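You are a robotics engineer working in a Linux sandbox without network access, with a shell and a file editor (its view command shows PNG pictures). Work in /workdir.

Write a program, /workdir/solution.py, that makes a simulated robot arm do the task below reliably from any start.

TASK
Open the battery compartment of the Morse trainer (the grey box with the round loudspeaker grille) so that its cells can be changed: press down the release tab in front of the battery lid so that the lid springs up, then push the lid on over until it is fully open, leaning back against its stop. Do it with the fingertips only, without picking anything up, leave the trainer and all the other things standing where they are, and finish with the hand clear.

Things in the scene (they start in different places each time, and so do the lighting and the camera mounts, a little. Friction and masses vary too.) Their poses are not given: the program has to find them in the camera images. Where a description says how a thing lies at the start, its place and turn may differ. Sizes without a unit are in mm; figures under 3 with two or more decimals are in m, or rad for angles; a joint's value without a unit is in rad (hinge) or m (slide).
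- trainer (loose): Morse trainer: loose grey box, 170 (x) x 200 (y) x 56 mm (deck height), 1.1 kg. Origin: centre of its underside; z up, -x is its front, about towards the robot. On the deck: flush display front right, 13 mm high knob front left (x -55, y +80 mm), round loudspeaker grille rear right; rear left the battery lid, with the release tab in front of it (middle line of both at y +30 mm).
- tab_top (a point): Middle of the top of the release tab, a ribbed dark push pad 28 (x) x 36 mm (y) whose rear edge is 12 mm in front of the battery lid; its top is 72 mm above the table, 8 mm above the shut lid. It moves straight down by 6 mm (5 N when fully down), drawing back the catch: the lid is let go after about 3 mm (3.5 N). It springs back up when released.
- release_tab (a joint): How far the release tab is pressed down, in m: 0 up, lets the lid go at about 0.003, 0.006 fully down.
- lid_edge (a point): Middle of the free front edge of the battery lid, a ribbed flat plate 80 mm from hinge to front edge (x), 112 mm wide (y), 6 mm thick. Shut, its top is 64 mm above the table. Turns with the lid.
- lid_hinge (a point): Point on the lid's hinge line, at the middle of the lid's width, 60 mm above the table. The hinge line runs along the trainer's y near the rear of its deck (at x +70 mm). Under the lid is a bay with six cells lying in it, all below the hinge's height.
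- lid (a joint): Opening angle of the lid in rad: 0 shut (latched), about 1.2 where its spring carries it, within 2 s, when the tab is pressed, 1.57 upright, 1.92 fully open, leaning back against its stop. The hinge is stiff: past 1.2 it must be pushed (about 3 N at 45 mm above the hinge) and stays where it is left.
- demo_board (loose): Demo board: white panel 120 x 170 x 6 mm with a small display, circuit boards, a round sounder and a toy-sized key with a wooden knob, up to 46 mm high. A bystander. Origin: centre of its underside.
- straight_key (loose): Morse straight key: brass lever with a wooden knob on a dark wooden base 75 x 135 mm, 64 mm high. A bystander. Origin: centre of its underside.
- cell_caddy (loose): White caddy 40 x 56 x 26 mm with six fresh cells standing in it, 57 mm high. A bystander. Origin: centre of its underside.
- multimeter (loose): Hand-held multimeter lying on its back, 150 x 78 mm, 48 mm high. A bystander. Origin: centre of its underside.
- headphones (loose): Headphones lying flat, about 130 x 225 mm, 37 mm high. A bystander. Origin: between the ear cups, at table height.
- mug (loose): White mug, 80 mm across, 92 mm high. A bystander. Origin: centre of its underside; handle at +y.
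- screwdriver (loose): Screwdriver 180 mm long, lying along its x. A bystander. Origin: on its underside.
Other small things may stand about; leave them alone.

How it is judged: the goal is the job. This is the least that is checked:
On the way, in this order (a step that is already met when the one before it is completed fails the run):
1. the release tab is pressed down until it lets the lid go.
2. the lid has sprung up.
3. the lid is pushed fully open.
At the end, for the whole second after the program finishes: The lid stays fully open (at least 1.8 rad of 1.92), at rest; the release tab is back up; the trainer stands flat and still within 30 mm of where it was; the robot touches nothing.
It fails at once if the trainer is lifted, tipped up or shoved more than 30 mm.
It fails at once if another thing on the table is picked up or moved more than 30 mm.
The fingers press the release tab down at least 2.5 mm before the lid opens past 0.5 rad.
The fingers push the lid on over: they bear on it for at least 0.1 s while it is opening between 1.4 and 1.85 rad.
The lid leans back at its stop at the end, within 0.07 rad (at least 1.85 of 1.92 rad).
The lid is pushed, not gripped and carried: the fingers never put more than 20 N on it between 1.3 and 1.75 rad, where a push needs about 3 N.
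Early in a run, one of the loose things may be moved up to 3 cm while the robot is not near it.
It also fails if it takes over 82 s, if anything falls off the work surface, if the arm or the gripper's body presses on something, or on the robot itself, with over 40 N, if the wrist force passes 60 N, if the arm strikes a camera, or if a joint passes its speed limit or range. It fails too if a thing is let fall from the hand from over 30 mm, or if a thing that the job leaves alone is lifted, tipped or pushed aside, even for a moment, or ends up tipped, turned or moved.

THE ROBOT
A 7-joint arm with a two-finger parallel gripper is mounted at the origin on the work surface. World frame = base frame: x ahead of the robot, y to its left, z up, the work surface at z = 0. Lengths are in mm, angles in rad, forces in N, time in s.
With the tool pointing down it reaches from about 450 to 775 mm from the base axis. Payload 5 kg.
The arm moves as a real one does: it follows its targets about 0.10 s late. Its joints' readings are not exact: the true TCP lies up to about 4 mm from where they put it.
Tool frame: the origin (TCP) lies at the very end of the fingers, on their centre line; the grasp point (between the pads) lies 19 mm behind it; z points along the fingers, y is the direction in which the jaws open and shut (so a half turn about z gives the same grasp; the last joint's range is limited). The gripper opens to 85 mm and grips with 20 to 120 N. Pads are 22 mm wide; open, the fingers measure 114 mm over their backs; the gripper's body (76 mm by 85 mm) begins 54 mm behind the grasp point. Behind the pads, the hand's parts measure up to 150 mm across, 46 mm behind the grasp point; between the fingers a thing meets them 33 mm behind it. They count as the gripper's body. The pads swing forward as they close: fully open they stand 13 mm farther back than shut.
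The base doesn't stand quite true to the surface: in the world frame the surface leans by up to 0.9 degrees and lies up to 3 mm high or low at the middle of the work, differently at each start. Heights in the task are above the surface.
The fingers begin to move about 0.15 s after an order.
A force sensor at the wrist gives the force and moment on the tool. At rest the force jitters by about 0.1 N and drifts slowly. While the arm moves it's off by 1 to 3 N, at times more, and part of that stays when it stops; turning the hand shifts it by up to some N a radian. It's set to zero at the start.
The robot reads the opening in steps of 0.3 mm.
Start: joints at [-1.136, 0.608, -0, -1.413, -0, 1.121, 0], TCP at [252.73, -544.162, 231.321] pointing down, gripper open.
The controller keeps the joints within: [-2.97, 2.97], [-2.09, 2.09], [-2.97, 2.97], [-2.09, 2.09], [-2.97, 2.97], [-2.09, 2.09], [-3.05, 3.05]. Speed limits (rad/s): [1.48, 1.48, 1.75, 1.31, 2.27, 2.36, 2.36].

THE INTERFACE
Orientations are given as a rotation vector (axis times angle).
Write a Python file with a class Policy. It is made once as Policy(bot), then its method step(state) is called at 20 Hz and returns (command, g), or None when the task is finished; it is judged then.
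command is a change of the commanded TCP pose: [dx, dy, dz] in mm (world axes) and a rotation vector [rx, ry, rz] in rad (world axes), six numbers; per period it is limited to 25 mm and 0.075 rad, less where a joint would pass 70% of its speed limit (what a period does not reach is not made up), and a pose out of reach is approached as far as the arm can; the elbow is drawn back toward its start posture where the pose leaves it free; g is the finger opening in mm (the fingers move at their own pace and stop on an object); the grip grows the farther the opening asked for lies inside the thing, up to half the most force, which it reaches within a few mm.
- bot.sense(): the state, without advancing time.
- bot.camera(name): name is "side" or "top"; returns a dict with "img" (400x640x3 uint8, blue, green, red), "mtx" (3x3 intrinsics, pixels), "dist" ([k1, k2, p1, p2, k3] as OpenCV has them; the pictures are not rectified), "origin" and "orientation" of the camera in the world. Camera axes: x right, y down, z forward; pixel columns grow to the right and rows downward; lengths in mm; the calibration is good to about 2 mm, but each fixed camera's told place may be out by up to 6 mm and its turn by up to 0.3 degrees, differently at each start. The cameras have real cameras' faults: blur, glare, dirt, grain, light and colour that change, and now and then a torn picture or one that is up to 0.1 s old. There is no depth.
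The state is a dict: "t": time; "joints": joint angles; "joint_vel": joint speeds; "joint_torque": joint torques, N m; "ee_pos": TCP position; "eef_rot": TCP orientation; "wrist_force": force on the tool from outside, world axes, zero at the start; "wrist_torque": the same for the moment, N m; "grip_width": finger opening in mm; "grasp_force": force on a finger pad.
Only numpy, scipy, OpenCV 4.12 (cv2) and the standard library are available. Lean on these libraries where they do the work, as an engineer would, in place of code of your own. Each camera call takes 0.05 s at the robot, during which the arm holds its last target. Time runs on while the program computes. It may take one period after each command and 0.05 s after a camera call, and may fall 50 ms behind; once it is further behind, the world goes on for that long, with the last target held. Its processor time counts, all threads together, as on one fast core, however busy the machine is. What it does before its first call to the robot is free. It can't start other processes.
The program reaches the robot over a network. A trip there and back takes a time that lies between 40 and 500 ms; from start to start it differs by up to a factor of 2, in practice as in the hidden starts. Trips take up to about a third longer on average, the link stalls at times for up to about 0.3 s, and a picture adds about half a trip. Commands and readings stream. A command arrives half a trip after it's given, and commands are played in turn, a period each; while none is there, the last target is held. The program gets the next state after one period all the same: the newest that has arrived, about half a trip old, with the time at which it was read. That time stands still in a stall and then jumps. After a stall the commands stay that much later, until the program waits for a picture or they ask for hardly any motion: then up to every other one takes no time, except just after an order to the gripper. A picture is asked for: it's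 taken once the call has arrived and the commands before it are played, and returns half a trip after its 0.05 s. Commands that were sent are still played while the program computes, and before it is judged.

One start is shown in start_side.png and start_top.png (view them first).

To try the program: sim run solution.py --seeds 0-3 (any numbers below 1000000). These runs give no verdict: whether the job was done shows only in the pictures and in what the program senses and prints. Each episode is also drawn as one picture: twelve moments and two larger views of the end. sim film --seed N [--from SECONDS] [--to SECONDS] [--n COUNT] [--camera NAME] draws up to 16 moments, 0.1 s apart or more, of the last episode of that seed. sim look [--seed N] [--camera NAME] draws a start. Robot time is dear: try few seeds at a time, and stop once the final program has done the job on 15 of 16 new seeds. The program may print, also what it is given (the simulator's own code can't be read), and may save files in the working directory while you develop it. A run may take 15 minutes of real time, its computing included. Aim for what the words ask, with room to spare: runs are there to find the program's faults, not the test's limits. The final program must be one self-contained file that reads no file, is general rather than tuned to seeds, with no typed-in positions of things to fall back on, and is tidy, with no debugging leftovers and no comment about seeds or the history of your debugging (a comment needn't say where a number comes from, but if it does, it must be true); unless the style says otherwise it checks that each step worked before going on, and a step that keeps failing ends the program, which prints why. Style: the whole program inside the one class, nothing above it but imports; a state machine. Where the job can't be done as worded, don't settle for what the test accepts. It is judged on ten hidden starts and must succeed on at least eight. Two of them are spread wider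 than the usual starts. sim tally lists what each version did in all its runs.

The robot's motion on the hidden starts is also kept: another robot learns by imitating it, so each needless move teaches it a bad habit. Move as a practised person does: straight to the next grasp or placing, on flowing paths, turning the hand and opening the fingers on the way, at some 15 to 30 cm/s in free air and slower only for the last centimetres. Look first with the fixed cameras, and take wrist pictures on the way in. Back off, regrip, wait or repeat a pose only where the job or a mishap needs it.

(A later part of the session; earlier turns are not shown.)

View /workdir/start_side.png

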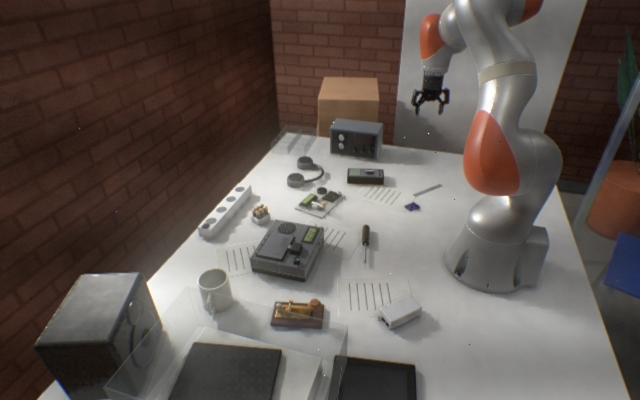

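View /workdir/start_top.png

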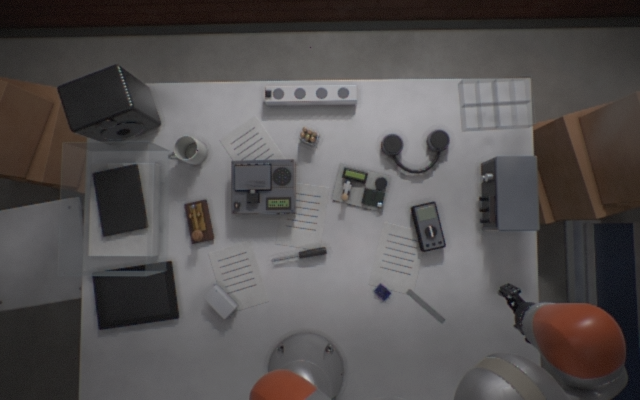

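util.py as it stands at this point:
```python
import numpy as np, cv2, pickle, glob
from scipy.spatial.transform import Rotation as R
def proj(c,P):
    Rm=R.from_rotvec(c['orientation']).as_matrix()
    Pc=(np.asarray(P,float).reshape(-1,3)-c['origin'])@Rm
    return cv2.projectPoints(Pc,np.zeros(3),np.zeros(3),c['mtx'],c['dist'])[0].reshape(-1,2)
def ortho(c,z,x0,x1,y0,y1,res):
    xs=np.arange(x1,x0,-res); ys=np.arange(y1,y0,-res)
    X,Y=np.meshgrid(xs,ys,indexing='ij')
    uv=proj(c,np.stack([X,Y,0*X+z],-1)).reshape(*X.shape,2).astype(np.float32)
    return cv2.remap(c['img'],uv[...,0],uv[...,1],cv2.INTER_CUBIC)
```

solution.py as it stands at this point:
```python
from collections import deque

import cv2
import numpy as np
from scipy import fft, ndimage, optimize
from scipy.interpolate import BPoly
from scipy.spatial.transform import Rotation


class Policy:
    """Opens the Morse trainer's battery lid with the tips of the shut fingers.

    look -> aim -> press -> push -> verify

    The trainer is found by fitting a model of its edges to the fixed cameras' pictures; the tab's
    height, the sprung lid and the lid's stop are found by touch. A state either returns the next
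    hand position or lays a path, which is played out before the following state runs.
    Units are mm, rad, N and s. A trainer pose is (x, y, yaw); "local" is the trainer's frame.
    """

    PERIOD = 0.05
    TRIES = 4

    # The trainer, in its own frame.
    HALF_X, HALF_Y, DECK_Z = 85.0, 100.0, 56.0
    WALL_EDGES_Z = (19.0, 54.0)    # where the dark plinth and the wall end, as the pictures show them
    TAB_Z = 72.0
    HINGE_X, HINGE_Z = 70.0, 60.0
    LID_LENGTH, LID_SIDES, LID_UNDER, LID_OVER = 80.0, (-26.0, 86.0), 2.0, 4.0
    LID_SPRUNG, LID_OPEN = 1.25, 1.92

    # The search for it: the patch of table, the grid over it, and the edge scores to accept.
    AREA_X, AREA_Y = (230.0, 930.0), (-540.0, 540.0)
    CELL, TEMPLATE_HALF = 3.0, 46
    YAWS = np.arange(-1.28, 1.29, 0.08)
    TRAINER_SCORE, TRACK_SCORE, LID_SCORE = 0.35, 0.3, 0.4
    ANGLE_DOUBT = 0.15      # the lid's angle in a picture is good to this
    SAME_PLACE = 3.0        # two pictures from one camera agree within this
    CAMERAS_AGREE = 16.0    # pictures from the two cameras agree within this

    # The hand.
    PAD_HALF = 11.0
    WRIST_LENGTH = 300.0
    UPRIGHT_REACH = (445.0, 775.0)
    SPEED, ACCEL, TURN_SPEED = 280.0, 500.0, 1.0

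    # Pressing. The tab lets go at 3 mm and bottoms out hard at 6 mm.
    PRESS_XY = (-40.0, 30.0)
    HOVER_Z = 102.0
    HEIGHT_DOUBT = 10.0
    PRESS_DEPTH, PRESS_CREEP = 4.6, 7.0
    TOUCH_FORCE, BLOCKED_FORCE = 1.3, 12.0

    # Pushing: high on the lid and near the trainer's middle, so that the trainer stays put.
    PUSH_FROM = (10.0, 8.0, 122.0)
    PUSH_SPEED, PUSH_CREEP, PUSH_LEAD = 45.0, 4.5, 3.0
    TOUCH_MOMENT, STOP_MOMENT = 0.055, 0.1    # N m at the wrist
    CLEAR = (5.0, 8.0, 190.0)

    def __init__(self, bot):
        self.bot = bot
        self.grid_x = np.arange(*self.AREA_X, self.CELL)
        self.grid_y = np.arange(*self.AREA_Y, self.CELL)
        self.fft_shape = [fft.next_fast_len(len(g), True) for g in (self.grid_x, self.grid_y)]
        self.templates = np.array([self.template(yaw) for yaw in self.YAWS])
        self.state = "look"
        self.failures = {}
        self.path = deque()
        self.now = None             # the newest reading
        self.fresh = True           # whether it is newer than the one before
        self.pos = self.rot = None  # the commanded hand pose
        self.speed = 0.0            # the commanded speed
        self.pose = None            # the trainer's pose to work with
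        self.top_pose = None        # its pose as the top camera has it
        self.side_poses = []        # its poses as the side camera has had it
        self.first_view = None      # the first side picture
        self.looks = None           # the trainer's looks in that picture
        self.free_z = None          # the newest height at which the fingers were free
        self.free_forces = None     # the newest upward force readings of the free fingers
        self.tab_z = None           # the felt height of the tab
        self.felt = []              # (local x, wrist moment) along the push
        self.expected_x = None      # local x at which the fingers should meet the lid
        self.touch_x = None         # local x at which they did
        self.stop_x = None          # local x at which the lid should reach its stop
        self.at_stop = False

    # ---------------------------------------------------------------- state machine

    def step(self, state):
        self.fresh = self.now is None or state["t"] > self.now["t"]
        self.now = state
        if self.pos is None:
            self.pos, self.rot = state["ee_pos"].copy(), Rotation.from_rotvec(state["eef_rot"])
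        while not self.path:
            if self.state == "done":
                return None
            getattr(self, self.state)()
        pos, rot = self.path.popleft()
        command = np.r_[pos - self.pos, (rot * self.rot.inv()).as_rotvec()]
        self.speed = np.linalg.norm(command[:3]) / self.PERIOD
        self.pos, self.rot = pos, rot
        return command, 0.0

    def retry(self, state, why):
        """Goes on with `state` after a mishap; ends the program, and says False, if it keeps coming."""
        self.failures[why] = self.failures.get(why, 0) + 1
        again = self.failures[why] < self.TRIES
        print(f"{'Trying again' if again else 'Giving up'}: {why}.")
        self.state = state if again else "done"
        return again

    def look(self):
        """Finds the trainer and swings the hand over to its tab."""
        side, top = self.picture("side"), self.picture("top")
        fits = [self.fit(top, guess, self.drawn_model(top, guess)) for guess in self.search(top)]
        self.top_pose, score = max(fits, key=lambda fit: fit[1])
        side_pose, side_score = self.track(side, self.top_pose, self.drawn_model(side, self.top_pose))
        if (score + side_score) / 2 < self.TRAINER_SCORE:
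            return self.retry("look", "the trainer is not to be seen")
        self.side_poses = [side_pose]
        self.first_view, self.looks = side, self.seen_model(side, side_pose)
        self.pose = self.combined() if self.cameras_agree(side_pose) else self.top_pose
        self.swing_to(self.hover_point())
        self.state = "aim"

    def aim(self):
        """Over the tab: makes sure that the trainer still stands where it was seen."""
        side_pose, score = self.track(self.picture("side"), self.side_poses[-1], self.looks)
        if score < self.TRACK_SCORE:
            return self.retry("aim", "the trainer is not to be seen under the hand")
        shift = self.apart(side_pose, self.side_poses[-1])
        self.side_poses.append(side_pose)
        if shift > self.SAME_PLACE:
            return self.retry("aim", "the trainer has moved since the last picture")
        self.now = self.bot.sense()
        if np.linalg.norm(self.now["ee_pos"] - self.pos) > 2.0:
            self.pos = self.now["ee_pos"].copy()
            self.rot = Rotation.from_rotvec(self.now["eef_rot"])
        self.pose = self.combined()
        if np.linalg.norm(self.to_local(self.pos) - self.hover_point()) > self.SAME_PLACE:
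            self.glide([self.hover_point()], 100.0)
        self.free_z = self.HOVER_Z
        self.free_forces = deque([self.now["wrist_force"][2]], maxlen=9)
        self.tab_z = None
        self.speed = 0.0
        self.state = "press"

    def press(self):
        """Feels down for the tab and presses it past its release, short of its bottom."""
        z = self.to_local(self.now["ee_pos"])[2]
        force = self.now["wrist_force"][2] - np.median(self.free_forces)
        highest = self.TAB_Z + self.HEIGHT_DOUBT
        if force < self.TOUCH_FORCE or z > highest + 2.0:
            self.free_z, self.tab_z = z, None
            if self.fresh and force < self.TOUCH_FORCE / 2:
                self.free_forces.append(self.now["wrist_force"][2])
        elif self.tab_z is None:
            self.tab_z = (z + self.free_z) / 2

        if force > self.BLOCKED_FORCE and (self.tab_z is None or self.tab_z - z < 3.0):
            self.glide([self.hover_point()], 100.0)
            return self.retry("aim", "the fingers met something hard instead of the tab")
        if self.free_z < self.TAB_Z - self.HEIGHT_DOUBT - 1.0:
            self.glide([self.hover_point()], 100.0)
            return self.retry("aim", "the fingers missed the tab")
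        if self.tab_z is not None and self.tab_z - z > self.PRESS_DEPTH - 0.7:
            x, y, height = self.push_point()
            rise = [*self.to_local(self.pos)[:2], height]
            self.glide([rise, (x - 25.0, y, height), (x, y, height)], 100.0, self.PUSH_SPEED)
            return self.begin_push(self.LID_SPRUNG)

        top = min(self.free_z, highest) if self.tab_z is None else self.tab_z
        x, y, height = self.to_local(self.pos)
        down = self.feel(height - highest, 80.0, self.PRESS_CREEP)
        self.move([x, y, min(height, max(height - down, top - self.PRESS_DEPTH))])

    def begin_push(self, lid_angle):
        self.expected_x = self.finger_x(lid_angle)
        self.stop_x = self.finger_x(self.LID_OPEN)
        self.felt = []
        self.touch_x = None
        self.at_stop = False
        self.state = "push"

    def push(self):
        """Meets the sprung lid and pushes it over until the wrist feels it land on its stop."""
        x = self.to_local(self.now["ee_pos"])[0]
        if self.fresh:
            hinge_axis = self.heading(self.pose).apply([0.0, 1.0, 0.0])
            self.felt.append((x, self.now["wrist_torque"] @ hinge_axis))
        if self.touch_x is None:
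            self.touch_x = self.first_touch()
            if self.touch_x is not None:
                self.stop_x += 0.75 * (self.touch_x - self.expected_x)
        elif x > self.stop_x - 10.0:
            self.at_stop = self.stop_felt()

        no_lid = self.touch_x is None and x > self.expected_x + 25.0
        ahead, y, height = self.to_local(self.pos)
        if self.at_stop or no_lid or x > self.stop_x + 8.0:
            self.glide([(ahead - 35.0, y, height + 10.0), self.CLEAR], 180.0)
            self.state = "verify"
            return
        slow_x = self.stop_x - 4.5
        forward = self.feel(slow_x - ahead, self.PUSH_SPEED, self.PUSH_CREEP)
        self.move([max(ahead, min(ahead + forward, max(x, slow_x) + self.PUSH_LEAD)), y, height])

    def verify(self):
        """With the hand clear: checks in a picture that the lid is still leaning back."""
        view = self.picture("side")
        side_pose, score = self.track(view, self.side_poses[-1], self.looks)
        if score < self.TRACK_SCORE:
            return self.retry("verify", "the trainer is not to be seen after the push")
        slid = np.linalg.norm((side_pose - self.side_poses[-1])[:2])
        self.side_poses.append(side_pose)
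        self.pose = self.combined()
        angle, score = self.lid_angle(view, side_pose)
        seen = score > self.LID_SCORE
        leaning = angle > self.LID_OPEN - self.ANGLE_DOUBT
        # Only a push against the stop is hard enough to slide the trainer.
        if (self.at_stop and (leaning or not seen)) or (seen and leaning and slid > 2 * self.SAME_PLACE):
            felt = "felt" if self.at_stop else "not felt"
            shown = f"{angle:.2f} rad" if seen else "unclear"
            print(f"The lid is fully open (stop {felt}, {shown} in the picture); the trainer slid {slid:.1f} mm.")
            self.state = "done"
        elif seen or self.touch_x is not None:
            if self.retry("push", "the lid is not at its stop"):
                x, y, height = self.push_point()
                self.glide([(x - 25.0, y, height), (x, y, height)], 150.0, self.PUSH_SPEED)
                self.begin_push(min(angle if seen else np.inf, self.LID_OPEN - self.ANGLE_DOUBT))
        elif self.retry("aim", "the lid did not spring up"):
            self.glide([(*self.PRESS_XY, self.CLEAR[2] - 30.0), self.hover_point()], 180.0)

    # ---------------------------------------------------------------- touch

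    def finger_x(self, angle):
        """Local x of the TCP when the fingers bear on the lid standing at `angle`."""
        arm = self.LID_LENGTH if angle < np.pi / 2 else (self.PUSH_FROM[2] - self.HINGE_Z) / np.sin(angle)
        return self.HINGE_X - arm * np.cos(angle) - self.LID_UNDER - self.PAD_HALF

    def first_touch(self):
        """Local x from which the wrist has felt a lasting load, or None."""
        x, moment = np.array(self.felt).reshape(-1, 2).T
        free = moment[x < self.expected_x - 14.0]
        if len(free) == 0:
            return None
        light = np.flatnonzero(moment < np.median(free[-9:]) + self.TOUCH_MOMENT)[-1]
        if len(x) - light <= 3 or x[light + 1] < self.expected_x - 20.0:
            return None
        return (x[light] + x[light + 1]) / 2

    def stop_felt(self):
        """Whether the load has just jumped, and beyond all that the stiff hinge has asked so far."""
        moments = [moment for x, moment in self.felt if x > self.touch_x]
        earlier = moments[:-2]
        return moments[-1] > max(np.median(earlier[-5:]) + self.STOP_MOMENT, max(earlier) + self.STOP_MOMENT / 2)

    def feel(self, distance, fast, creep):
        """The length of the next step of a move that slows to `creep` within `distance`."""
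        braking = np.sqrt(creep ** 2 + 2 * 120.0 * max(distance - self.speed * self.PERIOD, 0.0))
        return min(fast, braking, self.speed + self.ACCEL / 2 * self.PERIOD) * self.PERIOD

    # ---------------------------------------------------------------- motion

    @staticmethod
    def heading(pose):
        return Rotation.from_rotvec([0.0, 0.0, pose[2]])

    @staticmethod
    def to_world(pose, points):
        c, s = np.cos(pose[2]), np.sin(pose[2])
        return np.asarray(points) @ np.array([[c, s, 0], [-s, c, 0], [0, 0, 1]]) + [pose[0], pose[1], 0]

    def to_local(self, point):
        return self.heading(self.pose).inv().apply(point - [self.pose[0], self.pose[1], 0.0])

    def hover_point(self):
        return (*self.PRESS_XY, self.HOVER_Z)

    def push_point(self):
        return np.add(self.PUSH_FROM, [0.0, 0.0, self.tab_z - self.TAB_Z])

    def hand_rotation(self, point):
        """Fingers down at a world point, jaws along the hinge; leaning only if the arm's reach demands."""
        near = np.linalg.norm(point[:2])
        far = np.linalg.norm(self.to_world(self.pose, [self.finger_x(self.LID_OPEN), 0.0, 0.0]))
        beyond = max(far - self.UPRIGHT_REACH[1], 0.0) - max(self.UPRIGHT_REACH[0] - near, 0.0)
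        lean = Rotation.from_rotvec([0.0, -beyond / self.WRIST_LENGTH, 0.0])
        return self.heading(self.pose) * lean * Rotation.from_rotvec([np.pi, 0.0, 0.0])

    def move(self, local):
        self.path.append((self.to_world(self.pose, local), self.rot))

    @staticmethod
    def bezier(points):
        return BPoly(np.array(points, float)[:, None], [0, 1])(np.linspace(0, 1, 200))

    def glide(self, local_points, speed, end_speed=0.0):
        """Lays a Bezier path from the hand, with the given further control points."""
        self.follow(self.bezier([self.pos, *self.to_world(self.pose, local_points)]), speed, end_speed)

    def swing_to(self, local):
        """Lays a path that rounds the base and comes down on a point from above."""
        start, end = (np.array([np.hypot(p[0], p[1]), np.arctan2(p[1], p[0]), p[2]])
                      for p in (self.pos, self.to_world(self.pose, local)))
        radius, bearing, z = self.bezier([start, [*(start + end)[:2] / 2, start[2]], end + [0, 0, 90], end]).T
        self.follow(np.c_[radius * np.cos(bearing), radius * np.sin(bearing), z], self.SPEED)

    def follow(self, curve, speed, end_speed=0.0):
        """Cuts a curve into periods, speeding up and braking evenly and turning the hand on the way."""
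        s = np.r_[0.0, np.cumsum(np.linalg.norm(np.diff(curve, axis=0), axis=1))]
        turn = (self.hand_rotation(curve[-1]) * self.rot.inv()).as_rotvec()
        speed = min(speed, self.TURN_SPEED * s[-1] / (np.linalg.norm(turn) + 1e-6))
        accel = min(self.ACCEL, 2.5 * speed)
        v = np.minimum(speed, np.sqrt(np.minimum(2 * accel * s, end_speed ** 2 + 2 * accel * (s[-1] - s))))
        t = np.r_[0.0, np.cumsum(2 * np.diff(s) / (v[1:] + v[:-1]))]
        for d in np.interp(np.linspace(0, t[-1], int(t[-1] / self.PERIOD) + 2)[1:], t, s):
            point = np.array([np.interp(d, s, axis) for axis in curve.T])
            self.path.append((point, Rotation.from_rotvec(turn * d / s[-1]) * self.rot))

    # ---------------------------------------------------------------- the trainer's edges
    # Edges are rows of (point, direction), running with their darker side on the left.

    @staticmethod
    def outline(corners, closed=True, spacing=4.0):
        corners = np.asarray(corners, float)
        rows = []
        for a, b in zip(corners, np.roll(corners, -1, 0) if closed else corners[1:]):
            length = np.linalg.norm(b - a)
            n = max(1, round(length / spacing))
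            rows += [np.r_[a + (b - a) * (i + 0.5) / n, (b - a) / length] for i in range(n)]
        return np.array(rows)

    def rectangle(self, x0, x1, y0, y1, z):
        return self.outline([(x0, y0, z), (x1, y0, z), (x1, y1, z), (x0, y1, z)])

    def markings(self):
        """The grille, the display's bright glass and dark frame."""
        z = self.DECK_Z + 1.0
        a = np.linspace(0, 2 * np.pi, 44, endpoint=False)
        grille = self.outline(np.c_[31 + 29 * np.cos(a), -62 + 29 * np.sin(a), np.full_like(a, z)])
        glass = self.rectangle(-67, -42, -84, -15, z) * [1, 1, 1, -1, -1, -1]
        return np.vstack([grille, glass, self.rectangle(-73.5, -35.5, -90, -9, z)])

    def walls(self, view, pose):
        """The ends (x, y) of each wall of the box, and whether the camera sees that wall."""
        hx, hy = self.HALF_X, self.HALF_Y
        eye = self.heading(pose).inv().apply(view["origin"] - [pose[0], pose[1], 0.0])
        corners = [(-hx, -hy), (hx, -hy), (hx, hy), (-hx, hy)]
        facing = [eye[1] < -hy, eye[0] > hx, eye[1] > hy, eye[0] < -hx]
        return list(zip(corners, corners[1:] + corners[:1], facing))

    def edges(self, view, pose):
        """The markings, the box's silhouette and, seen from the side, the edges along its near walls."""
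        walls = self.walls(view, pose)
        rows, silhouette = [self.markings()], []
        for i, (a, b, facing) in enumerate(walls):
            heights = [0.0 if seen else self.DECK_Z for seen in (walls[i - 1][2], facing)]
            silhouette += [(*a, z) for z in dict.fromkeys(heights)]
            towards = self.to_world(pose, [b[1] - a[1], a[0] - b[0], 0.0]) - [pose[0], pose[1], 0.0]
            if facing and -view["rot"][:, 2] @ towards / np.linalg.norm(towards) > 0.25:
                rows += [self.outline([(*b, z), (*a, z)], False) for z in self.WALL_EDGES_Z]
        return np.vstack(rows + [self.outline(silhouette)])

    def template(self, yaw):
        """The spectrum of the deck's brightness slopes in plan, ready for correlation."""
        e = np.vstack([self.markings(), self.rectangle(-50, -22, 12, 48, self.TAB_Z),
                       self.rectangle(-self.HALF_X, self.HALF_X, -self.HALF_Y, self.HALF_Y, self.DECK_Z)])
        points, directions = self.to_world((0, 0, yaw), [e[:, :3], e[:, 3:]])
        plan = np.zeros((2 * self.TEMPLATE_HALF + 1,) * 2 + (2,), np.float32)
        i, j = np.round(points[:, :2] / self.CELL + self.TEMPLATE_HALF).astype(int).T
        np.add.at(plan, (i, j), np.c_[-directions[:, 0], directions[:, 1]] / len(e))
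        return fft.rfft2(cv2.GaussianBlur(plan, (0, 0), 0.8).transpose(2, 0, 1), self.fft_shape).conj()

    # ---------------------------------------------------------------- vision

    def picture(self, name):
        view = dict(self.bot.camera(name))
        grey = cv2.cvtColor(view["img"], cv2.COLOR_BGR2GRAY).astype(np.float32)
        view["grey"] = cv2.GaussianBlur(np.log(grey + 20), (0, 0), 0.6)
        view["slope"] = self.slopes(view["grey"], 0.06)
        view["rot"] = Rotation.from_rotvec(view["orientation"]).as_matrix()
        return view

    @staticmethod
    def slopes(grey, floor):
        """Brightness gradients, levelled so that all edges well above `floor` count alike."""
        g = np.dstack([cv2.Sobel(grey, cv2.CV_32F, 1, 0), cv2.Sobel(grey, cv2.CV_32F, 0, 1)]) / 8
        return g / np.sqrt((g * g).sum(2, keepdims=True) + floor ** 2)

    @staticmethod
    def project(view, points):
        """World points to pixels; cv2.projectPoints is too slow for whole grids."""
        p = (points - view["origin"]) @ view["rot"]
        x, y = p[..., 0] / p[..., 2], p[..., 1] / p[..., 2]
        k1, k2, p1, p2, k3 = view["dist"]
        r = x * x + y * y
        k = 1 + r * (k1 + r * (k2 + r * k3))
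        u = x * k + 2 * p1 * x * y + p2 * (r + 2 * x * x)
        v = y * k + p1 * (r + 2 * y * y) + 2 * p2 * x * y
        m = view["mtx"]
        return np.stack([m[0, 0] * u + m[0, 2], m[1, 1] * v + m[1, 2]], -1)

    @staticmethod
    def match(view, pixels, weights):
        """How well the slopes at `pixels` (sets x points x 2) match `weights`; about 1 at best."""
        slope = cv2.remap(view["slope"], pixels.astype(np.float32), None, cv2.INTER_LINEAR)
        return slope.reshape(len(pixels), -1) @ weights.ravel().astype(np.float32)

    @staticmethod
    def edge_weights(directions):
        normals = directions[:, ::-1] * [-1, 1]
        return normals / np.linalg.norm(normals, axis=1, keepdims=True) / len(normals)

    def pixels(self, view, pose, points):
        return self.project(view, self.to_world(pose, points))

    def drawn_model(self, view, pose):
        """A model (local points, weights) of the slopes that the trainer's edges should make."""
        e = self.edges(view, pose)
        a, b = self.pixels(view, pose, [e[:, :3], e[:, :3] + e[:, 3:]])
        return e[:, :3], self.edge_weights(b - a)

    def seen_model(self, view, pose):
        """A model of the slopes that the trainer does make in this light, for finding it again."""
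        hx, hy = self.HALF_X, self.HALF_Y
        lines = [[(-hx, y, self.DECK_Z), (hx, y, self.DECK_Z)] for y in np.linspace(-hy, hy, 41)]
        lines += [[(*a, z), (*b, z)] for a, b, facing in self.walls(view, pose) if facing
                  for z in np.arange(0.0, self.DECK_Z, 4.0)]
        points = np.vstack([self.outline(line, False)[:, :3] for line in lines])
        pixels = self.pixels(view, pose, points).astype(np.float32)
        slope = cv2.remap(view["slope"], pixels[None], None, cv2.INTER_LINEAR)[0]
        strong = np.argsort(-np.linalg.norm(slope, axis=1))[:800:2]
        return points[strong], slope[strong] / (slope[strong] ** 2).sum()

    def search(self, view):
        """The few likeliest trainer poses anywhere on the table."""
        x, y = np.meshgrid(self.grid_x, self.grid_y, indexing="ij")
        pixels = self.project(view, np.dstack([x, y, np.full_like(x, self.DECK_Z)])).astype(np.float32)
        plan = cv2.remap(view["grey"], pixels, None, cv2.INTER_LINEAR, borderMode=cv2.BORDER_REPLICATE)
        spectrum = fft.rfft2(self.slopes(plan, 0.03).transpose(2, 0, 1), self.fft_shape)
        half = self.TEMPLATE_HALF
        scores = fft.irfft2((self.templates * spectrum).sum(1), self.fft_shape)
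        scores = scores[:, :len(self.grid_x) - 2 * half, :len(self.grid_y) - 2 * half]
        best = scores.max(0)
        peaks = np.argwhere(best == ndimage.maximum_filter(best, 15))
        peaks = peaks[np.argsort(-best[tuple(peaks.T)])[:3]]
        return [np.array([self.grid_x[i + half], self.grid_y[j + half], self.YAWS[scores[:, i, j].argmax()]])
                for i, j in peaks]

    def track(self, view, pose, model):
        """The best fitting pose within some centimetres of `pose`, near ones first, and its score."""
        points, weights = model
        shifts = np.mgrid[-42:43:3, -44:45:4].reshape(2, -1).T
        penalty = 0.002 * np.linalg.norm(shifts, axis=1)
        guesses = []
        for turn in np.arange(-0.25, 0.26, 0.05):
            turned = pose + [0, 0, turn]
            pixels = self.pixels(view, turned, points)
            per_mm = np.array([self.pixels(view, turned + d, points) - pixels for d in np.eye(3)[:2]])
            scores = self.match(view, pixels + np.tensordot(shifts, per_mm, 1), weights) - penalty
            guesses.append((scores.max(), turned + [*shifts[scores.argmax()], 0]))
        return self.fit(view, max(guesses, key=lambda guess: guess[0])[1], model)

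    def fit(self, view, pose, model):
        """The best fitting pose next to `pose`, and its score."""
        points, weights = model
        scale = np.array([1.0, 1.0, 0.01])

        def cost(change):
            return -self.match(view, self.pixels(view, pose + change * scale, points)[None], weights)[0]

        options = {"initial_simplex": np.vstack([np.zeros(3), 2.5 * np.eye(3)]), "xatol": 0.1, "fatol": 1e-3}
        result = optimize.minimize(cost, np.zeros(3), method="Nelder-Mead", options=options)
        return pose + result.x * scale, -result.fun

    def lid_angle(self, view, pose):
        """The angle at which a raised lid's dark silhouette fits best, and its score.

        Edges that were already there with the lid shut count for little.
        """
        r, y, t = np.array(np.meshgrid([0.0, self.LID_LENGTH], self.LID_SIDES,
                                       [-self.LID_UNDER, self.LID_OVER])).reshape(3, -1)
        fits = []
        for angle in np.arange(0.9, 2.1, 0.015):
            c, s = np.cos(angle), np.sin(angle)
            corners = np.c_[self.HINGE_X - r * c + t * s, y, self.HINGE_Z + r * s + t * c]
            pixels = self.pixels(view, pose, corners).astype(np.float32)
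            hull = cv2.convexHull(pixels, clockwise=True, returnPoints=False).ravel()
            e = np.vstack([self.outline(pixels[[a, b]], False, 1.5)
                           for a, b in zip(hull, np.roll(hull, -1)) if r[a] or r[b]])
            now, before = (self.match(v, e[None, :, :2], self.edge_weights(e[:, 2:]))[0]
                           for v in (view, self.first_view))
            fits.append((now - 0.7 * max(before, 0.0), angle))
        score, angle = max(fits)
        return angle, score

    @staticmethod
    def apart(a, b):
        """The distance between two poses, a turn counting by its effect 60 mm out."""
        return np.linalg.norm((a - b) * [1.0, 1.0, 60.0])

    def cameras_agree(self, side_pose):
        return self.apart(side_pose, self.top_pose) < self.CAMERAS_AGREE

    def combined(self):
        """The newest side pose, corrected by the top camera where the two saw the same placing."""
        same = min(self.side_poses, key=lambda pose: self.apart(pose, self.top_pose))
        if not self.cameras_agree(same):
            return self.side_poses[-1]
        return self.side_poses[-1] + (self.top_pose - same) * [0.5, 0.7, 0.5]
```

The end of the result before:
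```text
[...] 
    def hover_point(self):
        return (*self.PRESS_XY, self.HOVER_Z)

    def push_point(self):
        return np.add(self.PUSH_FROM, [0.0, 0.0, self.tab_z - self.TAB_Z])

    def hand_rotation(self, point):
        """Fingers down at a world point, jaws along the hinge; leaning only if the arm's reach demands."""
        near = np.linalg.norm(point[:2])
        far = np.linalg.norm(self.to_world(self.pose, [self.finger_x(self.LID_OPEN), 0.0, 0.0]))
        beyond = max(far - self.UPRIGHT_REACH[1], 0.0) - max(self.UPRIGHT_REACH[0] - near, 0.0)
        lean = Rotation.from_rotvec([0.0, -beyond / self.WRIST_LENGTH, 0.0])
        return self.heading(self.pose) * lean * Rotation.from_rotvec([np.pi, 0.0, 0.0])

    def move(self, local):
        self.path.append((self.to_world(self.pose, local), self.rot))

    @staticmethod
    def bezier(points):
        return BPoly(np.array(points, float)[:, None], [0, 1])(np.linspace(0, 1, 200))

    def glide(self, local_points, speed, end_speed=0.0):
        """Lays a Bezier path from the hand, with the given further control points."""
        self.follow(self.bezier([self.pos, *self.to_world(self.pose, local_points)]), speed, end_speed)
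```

```bash
cd /workdir; python3 - <<'E'
s=open('solution.py').read()
def rep(a,b):
    global s
    assert s.count(a)==1,a
    s=s.replace(a,b)
rep('''A state either returns the next
    hand position or lays a path, which is played out before the following state runs.''','''Each state lays a path, one step or
    a whole move, which is played out before a state runs again.''')
rep('''        if np.linalg.norm(self.now["ee_pos"] - self.pos) > 2.0:
''','''        at_rest = np.abs(self.now["joint_vel"]).max() < 0.005
        if at_rest and np.linalg.norm(self.now["ee_pos"] - self.pos) > 1.0:
''')
rep('''        if force < self.TOUCH_FORCE or z > highest + 2.0:
            self.free_z, self.tab_z = z, None
            if self.fresh and force < self.TOUCH_FORCE / 2:
''','''        above = z > highest + 2.0
        if above or force < self.TOUCH_FORCE:
            self.free_z, self.tab_z = z, None
            if self.fresh and (above or force < self.TOUCH_FORCE / 2):
''')
rep('''            self.tab_z = (z + self.free_z) / 2
''','''            self.tab_z = min(z + max(force - self.TAB_PRELOAD, 0.0) / self.TAB_SPRING, self.free_z)
''')
rep('''    TAB_Z = 72.0
''','''    TAB_Z = 72.0
    TAB_PRELOAD, TAB_SPRING = 2.0, 0.5    # N, N/mm
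''')
rep("PRESS_DEPTH, PRESS_CREEP = 4.6, 7.0","PRESS_DEPTH, PRESS_CREEP = 4.7, 7.0")
open('solution.py','w').write(s)
E
sim run solution.py --seeds 100-107
```

```text
seed 100: ran (16.32 s, 0.34 s of it while the program computed)
  peaks (forces smoothed over 0.04 s; joint_speed as a share of its limit): {'wrist_N': 4.77, 'joint_speed': 0.31}
  printed:
    The lid is fully open (stop felt, 1.91 rad in the picture); the trainer slid 1.2 mm.
seed 101: ran (15.6 s, 0.22 s of it while the program computed)
  peaks (forces smoothed over 0.04 s; joint_speed as a share of its limit): {'wrist_N': 5.0, 'joint_speed': 0.29}
  printed:
    The lid is fully open (stop felt, 1.83 rad in the picture); the trainer slid 1.0 mm.
seed 102: ran (16.41 s, 0.42 s of it while the program computed)
  peaks (forces smoothed over 0.04 s; joint_speed as a share of its limit): {'wrist_N': 4.13, 'joint_speed': 0.32}
  printed:
    The lid is fully open (stop felt, 1.92 rad in the picture); the trainer slid 2.1 mm.
seed 103: ran (15.97 s, 0.28 s of it while the program computed)
  peaks (forces smoothed over 0.04 s; joint_speed as a share of its limit): {'wrist_N': 4.26, 'joint_speed': 0.33}
  printed:
    The lid is fully open (stop felt, 1.92 rad in the picture); the trainer slid 2.2 mm.
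seed 104: ran (16.59 s, 0.42 s of it while the program computed)
  peaks (forces smoothed over 0.04 s; joint_speed as a share of its limit): {'wrist_N': 4.34, 'joint_speed': 0.34}
  printed:
    The lid is fully open (stop felt, 1.91 rad in the picture); the trainer slid 1.0 mm.
seed 105: ran (16.82 s, 0.26 s of it while the program computed)
  peaks (forces smoothed over 0.04 s; joint_speed as a share of its limit): {'wrist_N': 4.02, 'joint_speed': 0.33}
  printed:
    The lid is fully open (stop felt, 1.80 rad in the picture); the trainer slid 2.1 mm.
seed 106: ran (15.62 s, 0.37 s of it while the program computed)
  peaks (forces smoothed over 0.04 s; joint_speed as a share of its limit): {'wrist_N': 4.78, 'joint_speed': 0.33}
  printed:
    The lid is fully open (stop felt, 1.94 rad in the picture); the trainer slid 2.0 mm.
seed 107: ran (16.62 s, 0.25 s of it while the program computed)
  peaks (forces smoothed over 0.04 s; joint_speed as a share of its limit): {'wrist_N': 4.77, 'joint_speed': 0.32}
  printed:
    The lid is fully open (stop felt, 1.92 rad in the picture); the trainer slid 1.3 mm.
seed 100 drawn, picture: /workdir/pics/film_24_100.png
seed 101 drawn, picture: /workdir/pics/film_24_101.png
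seed 102 drawn, picture: /workdir/pics/film_24_102.png
seed 103 drawn, picture: /workdir/pics/film_24_103.png
seed 104 drawn, picture: /workdir/pics/film_24_104.png
seed 105 drawn, picture: /workdir/pics/film_24_105.png
seed 106 drawn, picture: /workdir/pics/film_24_106.png
seed 107 drawn, picture: /workdir/pics/film_24_107.png
8 run
```

View /workdir/pics/film_24_105.png

```bash
cd /workdir; sed -i 's/s.probed=True; s.x0=s.felt\[-1\]\[0\]/s.probed=True; s.x0=s.felt[-1][0]/' probe.txt; cat solution.py tail.txt probe.txt > probe.py; sim run probe.py --seeds 105
```

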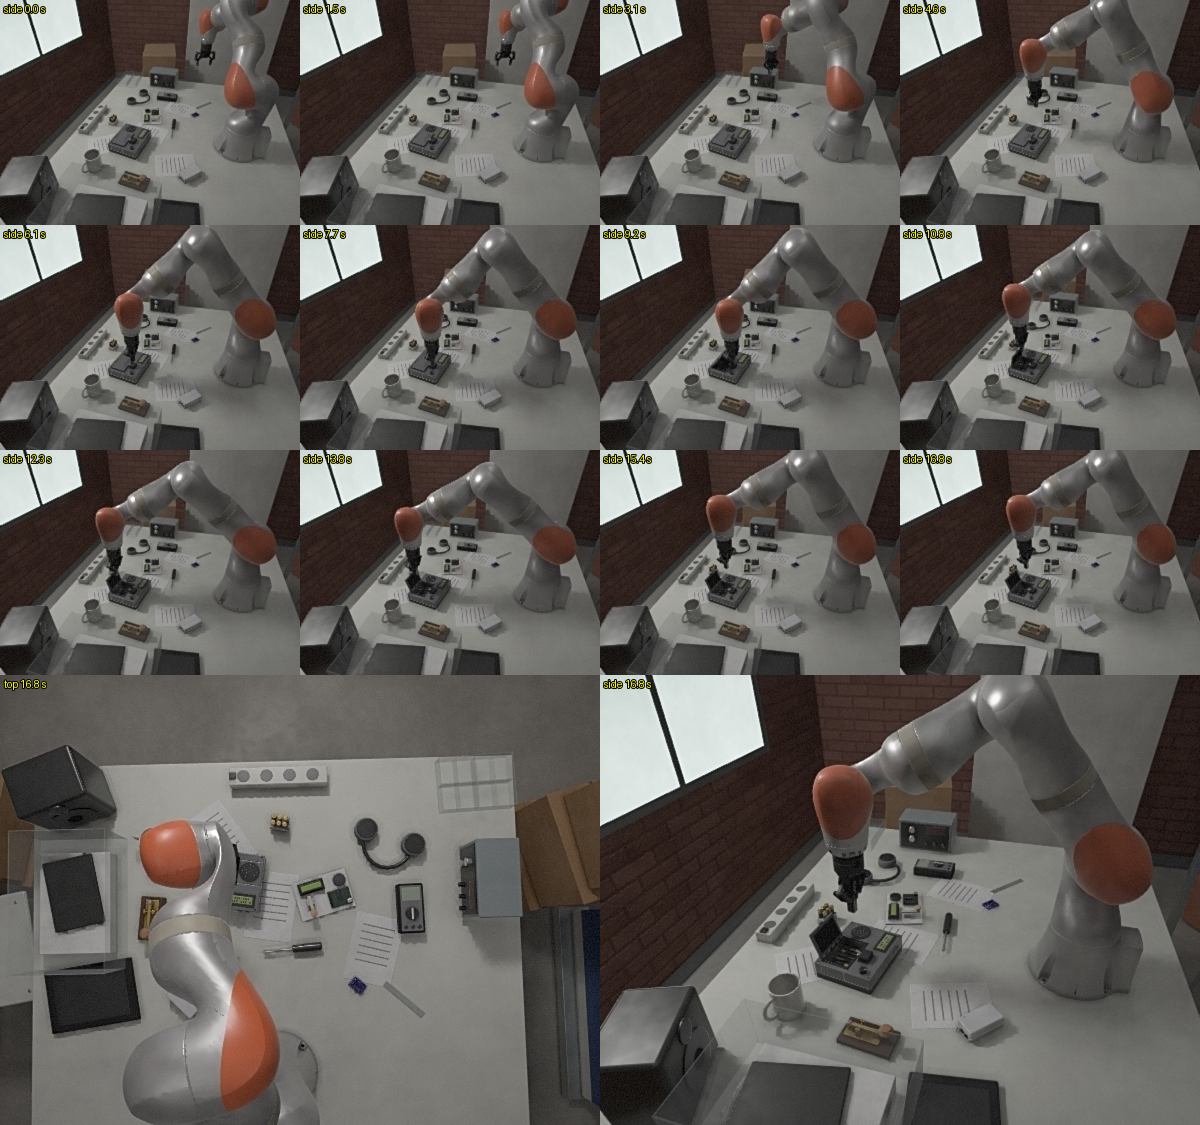

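```text
seed 105: ran (26.31 s, 0.93 s of it while the program computed)
  peaks (forces smoothed over 0.04 s; joint_speed as a share of its limit): {'wrist_N': 4.22, 'joint_speed': 0.33}
  printed:
      look t=0.0 side [575.54 128.14  -0.15] 0.81 top [583.39 141.52  -0.15]
      aim t=5.7 side [575.49 128.23  -0.15] 0.90 top [583.39 141.52  -0.15]
      lift 3.2 touch 25.0 stop felt True at 78.0 pred 74.5 nominal 79.6 lead 2.6 M [0.32 0.33 0.33 0.79]
      verify t=15.6 side [577.6  127.99  -0.15] 0.80 top [583.39 141.52  -0.15]
      lid 1.80 score 0.82 moved 2.1
    The lid is fully open (stop felt, 1.80 rad in the picture); the trainer slid 2.1 mm.
    [[-1.64 -1.58 -1.51 -1.36 -1.22 -1.08 -0.89 -0.75 -0.59 -0.42 -0.36 -0.19
       0.02  0.15  0.27  0.27  0.27  0.27  0.89  0.92  1.03  1.12]
     [-0.01  0.   -0.   -0.01 -0.01  0.   -0.   -0.01 -0.   -0.01 -0.   -0.01
      -0.01 -0.   -0.01 -0.01 -0.01 -0.01  0.13  0.27  0.41  0.62]]
      id 1799219459778754554
seed 105 drawn, picture: /workdir/pics/film_25_105.png
1 run
```

```bash
cd /workdir; cat > t4.py <<'E'
from util import *
from solution import Policy
import sys
np.set_printoptions(precision=2,suppress=True,linewidth=250)
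class B:
    def camera(s,n): return s.c
b=B(); P=Policy(b)
def V(c): b.c=c; return P.picture('x')
ims=[]
for f in sorted(glob.glob('data/run*')):
    d=pickle.load(open(f,'rb'))['pics']; t=V(d[1]); p=max([P.fit(t,g,P.drawn_model(t,g)) for g in P.search(t)],key=lambda f:f[1])[0]
    v=V(d[0]); q,_=P.track(v,p,P.drawn_model(v,p)); m=P.seen_model(v,q); P.first_view=v
    e=V(d[-1]); q,_=P.track(e,q,m); a,s=P.lid_angle(e,q); print(f,q,a,s)
    c0=P.pixels(e,q,[80,30,95.]).astype(int)-[30,30]
    im=cv2.resize(d[-1]['img'][c0[1]:c0[1]+60,c0[0]:c0[0]+60],None,fx=7,fy=7,interpolation=cv2.INTER_CUBIC); im=(255*(im/255.)**.7).astype(np.uint8)
    r,y,t=np.array(np.meshgrid([0.,80],P.LID_SIDES,[-2,4])).reshape(3,-1)
    for ang,col in((1.92,(0,255,0)),(a,(0,0,255))):
        c,s=np.cos(ang),np.sin(ang); px=P.pixels(e,q,np.c_[70-r*c+t*s,y,60+r*s+t*c]); h=cv2.convexHull((((px-c0)+.5)*7-.5).astype(np.int32)); cv2.polylines(im,[h],True,col)
    cv2.putText(im,'%.2f'%a,(5,20),0,.7,(0,0,255),2); ims.append(im)
ims=ims[:4]+ims[-5:-1][2:]+ims[-2:]
cv2.imwrite('a.png',np.vstack([np.hstack(ims[:4]),np.hstack(ims[4:8])]))
E
python3 t4.py
```

View /workdir/a.png

```text
data/run_1799218748756155725.pkl [564.33 -87.55   0.15] 1.8450000000000009 0.8327676
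data/run_1799218749089493254.pkl [523.33 165.19  -0.43] 1.8750000000000009 0.9339641
data/run_1799218749193251442.pkl [474.76 154.77  -0.31] 1.9050000000000007 0.92708015
data/run_1799218749371240128.pkl [ 616.32 -136.9     0.2 ] 1.9650000000000007 0.77834666
data/run_1799218890807443185.pkl [564.04 -87.54   0.16] 1.8600000000000008 0.829941
data/run_1799218957865764420.pkl [474.88 154.72  -0.31] 1.9050000000000007 0.92662203
data/run_1799218958787021794.pkl [ 616.4  -136.45    0.2 ] 1.9650000000000007 0.78819835
data/run_1799219021637560854.pkl [512.32 208.52   0.05] 1.9200000000000008 0.8915391
data/run_1799219459778754554.pkl [577.71 128.08  -0.15] 1.8000000000000007 0.8201128
```

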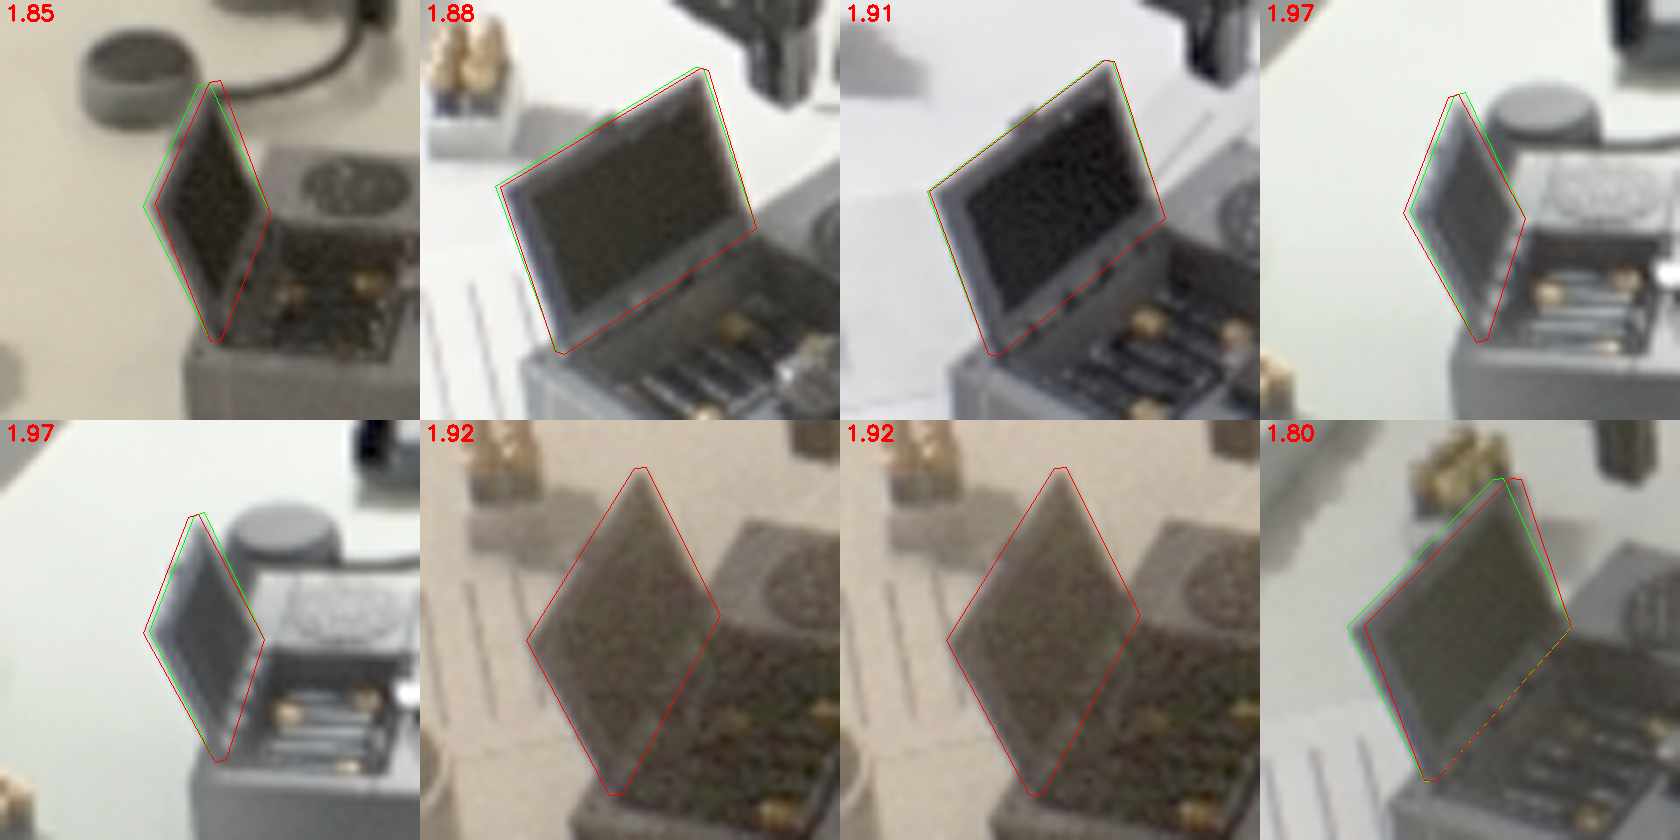

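```bash
cd /workdir; python3 - <<'E'
s=open('solution.py').read()
def rep(a,b):
    global s
    assert s.count(a)==1,a
    s=s.replace(a,b)
rep('''            fits.append((now - 0.7 * max(before, 0.0), angle))
        score, angle = max(fits)
        return angle, score
''','''            fits.append((angle, now, now - 0.7 * max(before, 0.0)))
        angles, scores, new_scores = np.array(fits).T
        near = np.abs(angles - angles[new_scores.argmax()]) < 0.25
        return angles[near][scores[near].argmax()], new_scores.max()
''')
rep("Edges that were already there with the lid shut count for little.","In picking out the lid, edges that were already there with the lid shut count for little.")
rep("CAMERAS_AGREE = 16.0","CAMERAS_AGREE = 25.0")
open('solution.py','w').write(s)
E
python3 t4.py; sed -n '300,$p' solution.py
```

```text
data/run_1799218748756155725.pkl [564.33 -87.55   0.15] 1.8450000000000009 0.8327676057815552
data/run_1799218749089493254.pkl [523.33 165.19  -0.43] 1.8750000000000009 0.9339640736579895
data/run_1799218749193251442.pkl [474.76 154.77  -0.31] 1.9050000000000007 0.9270801544189453
data/run_1799218749371240128.pkl [ 616.32 -136.9     0.2 ] 1.9650000000000007 0.7783466577529907
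data/run_1799218890807443185.pkl [564.04 -87.54   0.16] 1.8600000000000008 0.8299409747123718
data/run_1799218957865764420.pkl [474.88 154.72  -0.31] 1.9050000000000007 0.9266220331192017
data/run_1799218958787021794.pkl [ 616.4  -136.45    0.2 ] 1.9650000000000007 0.7881983518600464
data/run_1799219021637560854.pkl [512.32 208.52   0.05] 1.9200000000000008 0.8915390968322754
data/run_1799219459778754554.pkl [577.71 128.08  -0.15] 1.830000000000001 0.8201128244400024

    def glide(self, local_points, speed, end_speed=0.0):
        """Lays a Bezier path from the hand, with the given further control points."""
        self.follow(self.bezier([self.pos, *self.to_world(self.pose, local_points)]), speed, end_speed)

    def swing_to(self, local):
        """Lays a path that rounds the base and comes down on a point from above."""
        start, end = (np.array([np.hypot(p[0], p[1]), np.arctan2(p[1], p[0]), p[2]])
                      for p in (self.pos, self.to_world(self.pose, local)))
        radius, bearing, z = self.bezier([start, [*(start + end)[:2] / 2, start[2]], end + [0, 0, 90], end]).T
        self.follow(np.c_[radius * np.cos(bearing), radius * np.sin(bearing), z], self.SPEED)

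    def follow(self, curve, speed, end_speed=0.0):
        """Cuts a curve into periods, speeding up and braking evenly and turning the hand on the way."""
        s = np.r_[0.0, np.cumsum(np.linalg.norm(np.diff(curve, axis=0), axis=1))]
        turn = (self.hand_rotation(curve[-1]) * self.rot.inv()).as_rotvec()
        speed = min(speed, self.TURN_SPEED * s[-1] / (np.linalg.norm(turn) + 1e-6))
        accel = min(self.ACCEL, 2.5 * speed)
        v = np.minimum(speed, np.sqrt(np.minimum(2 * accel * s, end_speed ** 2 + 2 * accel * (s[-1] - s))))
        t = np.r_[0.0, np.cumsum(2 * np.diff(s) / (v[1:] + v[:-1]))]
        for d in np.interp(np.linspace(0, t[-1], int(t[-1] / self.PERIOD) + 2)[1:], t, s):
            point = np.array([np.interp(d, s, axis) for axis in curve.T])
            self.path.append((point, Rotation.from_rotvec(turn * d / s[-1]) * self.rot))

    # ---------------------------------------------------------------- the trainer's edges
    # Edges are rows of (point, direction), running with their darker side on the left.

    @staticmethod
    def outline(corners, closed=True, spacing=4.0):
        corners = np.asarray(corners, float)
        rows = []
        for a, b in zip(corners, np.roll(corners, -1, 0) if closed else corners[1:]):
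            length = np.linalg.norm(b - a)
            n = max(1, round(length / spacing))
            rows += [np.r_[a + (b - a) * (i + 0.5) / n, (b - a) / length] for i in range(n)]
        return np.array(rows)

    def rectangle(self, x0, x1, y0, y1, z):
        return self.outline([(x0, y0, z), (x1, y0, z), (x1, y1, z), (x0, y1, z)])

    def markings(self):
        """The grille, the display's bright glass and dark frame."""
        z = self.DECK_Z + 1.0
        a = np.linspace(0, 2 * np.pi, 44, endpoint=False)
        grille = self.outline(np.c_[31 + 29 * np.cos(a), -62 + 29 * np.sin(a), np.full_like(a, z)])
        glass = self.rectangle(-67, -42, -84, -15, z) * [1, 1, 1, -1, -1, -1]
        return np.vstack([grille, glass, self.rectangle(-73.5, -35.5, -90, -9, z)])

    def walls(self, view, pose):
        """The ends (x, y) of each wall of the box, and whether the camera sees that wall."""
        hx, hy = self.HALF_X, self.HALF_Y
        eye = self.heading(pose).inv().apply(view["origin"] - [pose[0], pose[1], 0.0])
        corners = [(-hx, -hy), (hx, -hy), (hx, hy), (-hx, hy)]
        facing = [eye[1] < -hy, eye[0] > hx, eye[1] > hy, eye[0] < -hx]
        return list(zip(corners, corners[1:] + corners[:1], facing))

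    def edges(self, view, pose):
        """The markings, the box's silhouette and, seen from the side, the edges along its near walls."""
        walls = self.walls(view, pose)
        rows, silhouette = [self.markings()], []
        for i, (a, b, facing) in enumerate(walls):
            heights = [0.0 if seen else self.DECK_Z for seen in (walls[i - 1][2], facing)]
            silhouette += [(*a, z) for z in dict.fromkeys(heights)]
            towards = self.to_world(pose, [b[1] - a[1], a[0] - b[0], 0.0]) - [pose[0], pose[1], 0.0]
            if facing and -view["rot"][:, 2] @ towards / np.linalg.norm(towards) > 0.25:
                rows += [self.outline([(*b, z), (*a, z)], False) for z in self.WALL_EDGES_Z]
        return np.vstack(rows + [self.outline(silhouette)])

    def template(self, yaw):
        """The spectrum of the deck's brightness slopes in plan, ready for correlation."""
        e = np.vstack([self.markings(), self.rectangle(-50, -22, 12, 48, self.TAB_Z),
                       self.rectangle(-self.HALF_X, self.HALF_X, -self.HALF_Y, self.HALF_Y, self.DECK_Z)])
        points, directions = self.to_world((0, 0, yaw), [e[:, :3], e[:, 3:]])
        plan = np.zeros((2 * self.TEMPLATE_HALF + 1,) * 2 + (2,), np.float32)
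        i, j = np.round(points[:, :2] / self.CELL + self.TEMPLATE_HALF).astype(int).T
        np.add.at(plan, (i, j), np.c_[-directions[:, 0], directions[:, 1]] / len(e))
        return fft.rfft2(cv2.GaussianBlur(plan, (0, 0), 0.8).transpose(2, 0, 1), self.fft_shape).conj()

    # ---------------------------------------------------------------- vision

    def picture(self, name):
        view = dict(self.bot.camera(name))
        grey = cv2.cvtColor(view["img"], cv2.COLOR_BGR2GRAY).astype(np.float32)
        view["grey"] = cv2.GaussianBlur(np.log(grey + 20), (0, 0), 0.6)
        view["slope"] = self.slopes(view["grey"], 0.06)
        view["rot"] = Rotation.from_rotvec(view["orientation"]).as_matrix()
        return view

    @staticmethod
    def slopes(grey, floor):
        """Brightness gradients, levelled so that all edges well above `floor` count alike."""
        g = np.dstack([cv2.Sobel(grey, cv2.CV_32F, 1, 0), cv2.Sobel(grey, cv2.CV_32F, 0, 1)]) / 8
        return g / np.sqrt((g * g).sum(2, keepdims=True) + floor ** 2)

    @staticmethod
    def project(view, points):
        """World points to pixels; cv2.projectPoints is too slow for whole grids."""
        p = (points - view["origin"]) @ view["rot"]
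        x, y = p[..., 0] / p[..., 2], p[..., 1] / p[..., 2]
        k1, k2, p1, p2, k3 = view["dist"]
        r = x * x + y * y
        k = 1 + r * (k1 + r * (k2 + r * k3))
        u = x * k + 2 * p1 * x * y + p2 * (r + 2 * x * x)
        v = y * k + p1 * (r + 2 * y * y) + 2 * p2 * x * y
        m = view["mtx"]
        return np.stack([m[0, 0] * u + m[0, 2], m[1, 1] * v + m[1, 2]], -1)

    @staticmethod
    def match(view, pixels, weights):
        """How well the slopes at `pixels` (sets x points x 2) match `weights`; about 1 at best."""
        slope = cv2.remap(view["slope"], pixels.astype(np.float32), None, cv2.INTER_LINEAR)
        return slope.reshape(len(pixels), -1) @ weights.ravel().astype(np.float32)

    @staticmethod
    def edge_weights(directions):
        normals = directions[:, ::-1] * [-1, 1]
        return normals / np.linalg.norm(normals, axis=1, keepdims=True) / len(normals)

    def pixels(self, view, pose, points):
        return self.project(view, self.to_world(pose, points))

    def drawn_model(self, view, pose):
        """A model (local points, weights) of the slopes that the trainer's edges should make."""
        e = self.edges(view, pose)
        a, b = self.pixels(view, pose, [e[:, :3], e[:, :3] + e[:, 3:]])
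        return e[:, :3], self.edge_weights(b - a)

    def seen_model(self, view, pose):
        """A model of the slopes that the trainer does make in this light, for finding it again."""
        hx, hy = self.HALF_X, self.HALF_Y
        lines = [[(-hx, y, self.DECK_Z), (hx, y, self.DECK_Z)] for y in np.linspace(-hy, hy, 41)]
        lines += [[(*a, z), (*b, z)] for a, b, facing in self.walls(view, pose) if facing
                  for z in np.arange(0.0, self.DECK_Z, 4.0)]
        points = np.vstack([self.outline(line, False)[:, :3] for line in lines])
        pixels = self.pixels(view, pose, points).astype(np.float32)
        slope = cv2.remap(view["slope"], pixels[None], None, cv2.INTER_LINEAR)[0]
        strong = np.argsort(-np.linalg.norm(slope, axis=1))[:800:2]
        return points[strong], slope[strong] / (slope[strong] ** 2).sum()

    def search(self, view):
        """The few likeliest trainer poses anywhere on the table."""
        x, y = np.meshgrid(self.grid_x, self.grid_y, indexing="ij")
        pixels = self.project(view, np.dstack([x, y, np.full_like(x, self.DECK_Z)])).astype(np.float32)
        plan = cv2.remap(view["grey"], pixels, None, cv2.INTER_LINEAR, borderMode=cv2.BORDER_REPLICATE)
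        spectrum = fft.rfft2(self.slopes(plan, 0.03).transpose(2, 0, 1), self.fft_shape)
        half = self.TEMPLATE_HALF
        scores = fft.irfft2((self.templates * spectrum).sum(1), self.fft_shape)
        scores = scores[:, :len(self.grid_x) - 2 * half, :len(self.grid_y) - 2 * half]
        best = scores.max(0)
        peaks = np.argwhere(best == ndimage.maximum_filter(best, 15))
        peaks = peaks[np.argsort(-best[tuple(peaks.T)])[:3]]
        return [np.array([self.grid_x[i + half], self.grid_y[j + half], self.YAWS[scores[:, i, j].argmax()]])
                for i, j in peaks]

    def track(self, view, pose, model):
        """The best fitting pose within some centimetres of `pose`, near ones first, and its score."""
        points, weights = model
        shifts = np.mgrid[-42:43:3, -44:45:4].reshape(2, -1).T
        penalty = 0.002 * np.linalg.norm(shifts, axis=1)
        guesses = []
        for turn in np.arange(-0.25, 0.26, 0.05):
            turned = pose + [0, 0, turn]
            pixels = self.pixels(view, turned, points)
            per_mm = np.array([self.pixels(view, turned + d, points) - pixels for d in np.eye(3)[:2]])
            scores = self.match(view, pixels + np.tensordot(shifts, per_mm, 1), weights) - penalty
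            guesses.append((scores.max(), turned + [*shifts[scores.argmax()], 0]))
        return self.fit(view, max(guesses, key=lambda guess: guess[0])[1], model)

    def fit(self, view, pose, model):
        """The best fitting pose next to `pose`, and its score."""
        points, weights = model
        scale = np.array([1.0, 1.0, 0.01])

        def cost(change):
            return -self.match(view, self.pixels(view, pose + change * scale, points)[None], weights)[0]

        options = {"initial_simplex": np.vstack([np.zeros(3), 2.5 * np.eye(3)]), "xatol": 0.1, "fatol": 1e-3}
        result = optimize.minimize(cost, np.zeros(3), method="Nelder-Mead", options=options)
        return pose + result.x * scale, -result.fun

    def lid_angle(self, view, pose):
        """The angle at which a raised lid's dark silhouette fits best, and its score.

        In picking out the lid, edges that were already there with the lid shut count for little.
        """
        r, y, t = np.array(np.meshgrid([0.0, self.LID_LENGTH], self.LID_SIDES,
                                       [-self.LID_UNDER, self.LID_OVER])).reshape(3, -1)
        fits = []
        for angle in np.arange(0.9, 2.1, 0.015):
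            c, s = np.cos(angle), np.sin(angle)
            corners = np.c_[self.HINGE_X - r * c + t * s, y, self.HINGE_Z + r * s + t * c]
            pixels = self.pixels(view, pose, corners).astype(np.float32)
            hull = cv2.convexHull(pixels, clockwise=True, returnPoints=False).ravel()
            e = np.vstack([self.outline(pixels[[a, b]], False, 1.5)
                           for a, b in zip(hull, np.roll(hull, -1)) if r[a] or r[b]])
            now, before = (self.match(v, e[None, :, :2], self.edge_weights(e[:, 2:]))[0]
                           for v in (view, self.first_view))
            fits.append((angle, now, now - 0.7 * max(before, 0.0)))
        angles, scores, new_scores = np.array(fits).T
        near = np.abs(angles - angles[new_scores.argmax()]) < 0.25
        return angles[near][scores[near].argmax()], new_scores.max()

    @staticmethod
    def apart(a, b):
        """The distance between two poses, a turn counting by its effect 60 mm out."""
        return np.linalg.norm((a - b) * [1.0, 1.0, 60.0])

    def cameras_agree(self, side_pose):
        return self.apart(side_pose, self.top_pose) < self.CAMERAS_AGREE

    def combined(self):
        """The newest side pose, corrected by the top camera where the two saw the same placing."""
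        same = min(self.side_poses, key=lambda pose: self.apart(pose, self.top_pose))
        if not self.cameras_agree(same):
            return self.side_poses[-1]
        return self.side_poses[-1] + (self.top_pose - same) * [0.5, 0.7, 0.5]
```

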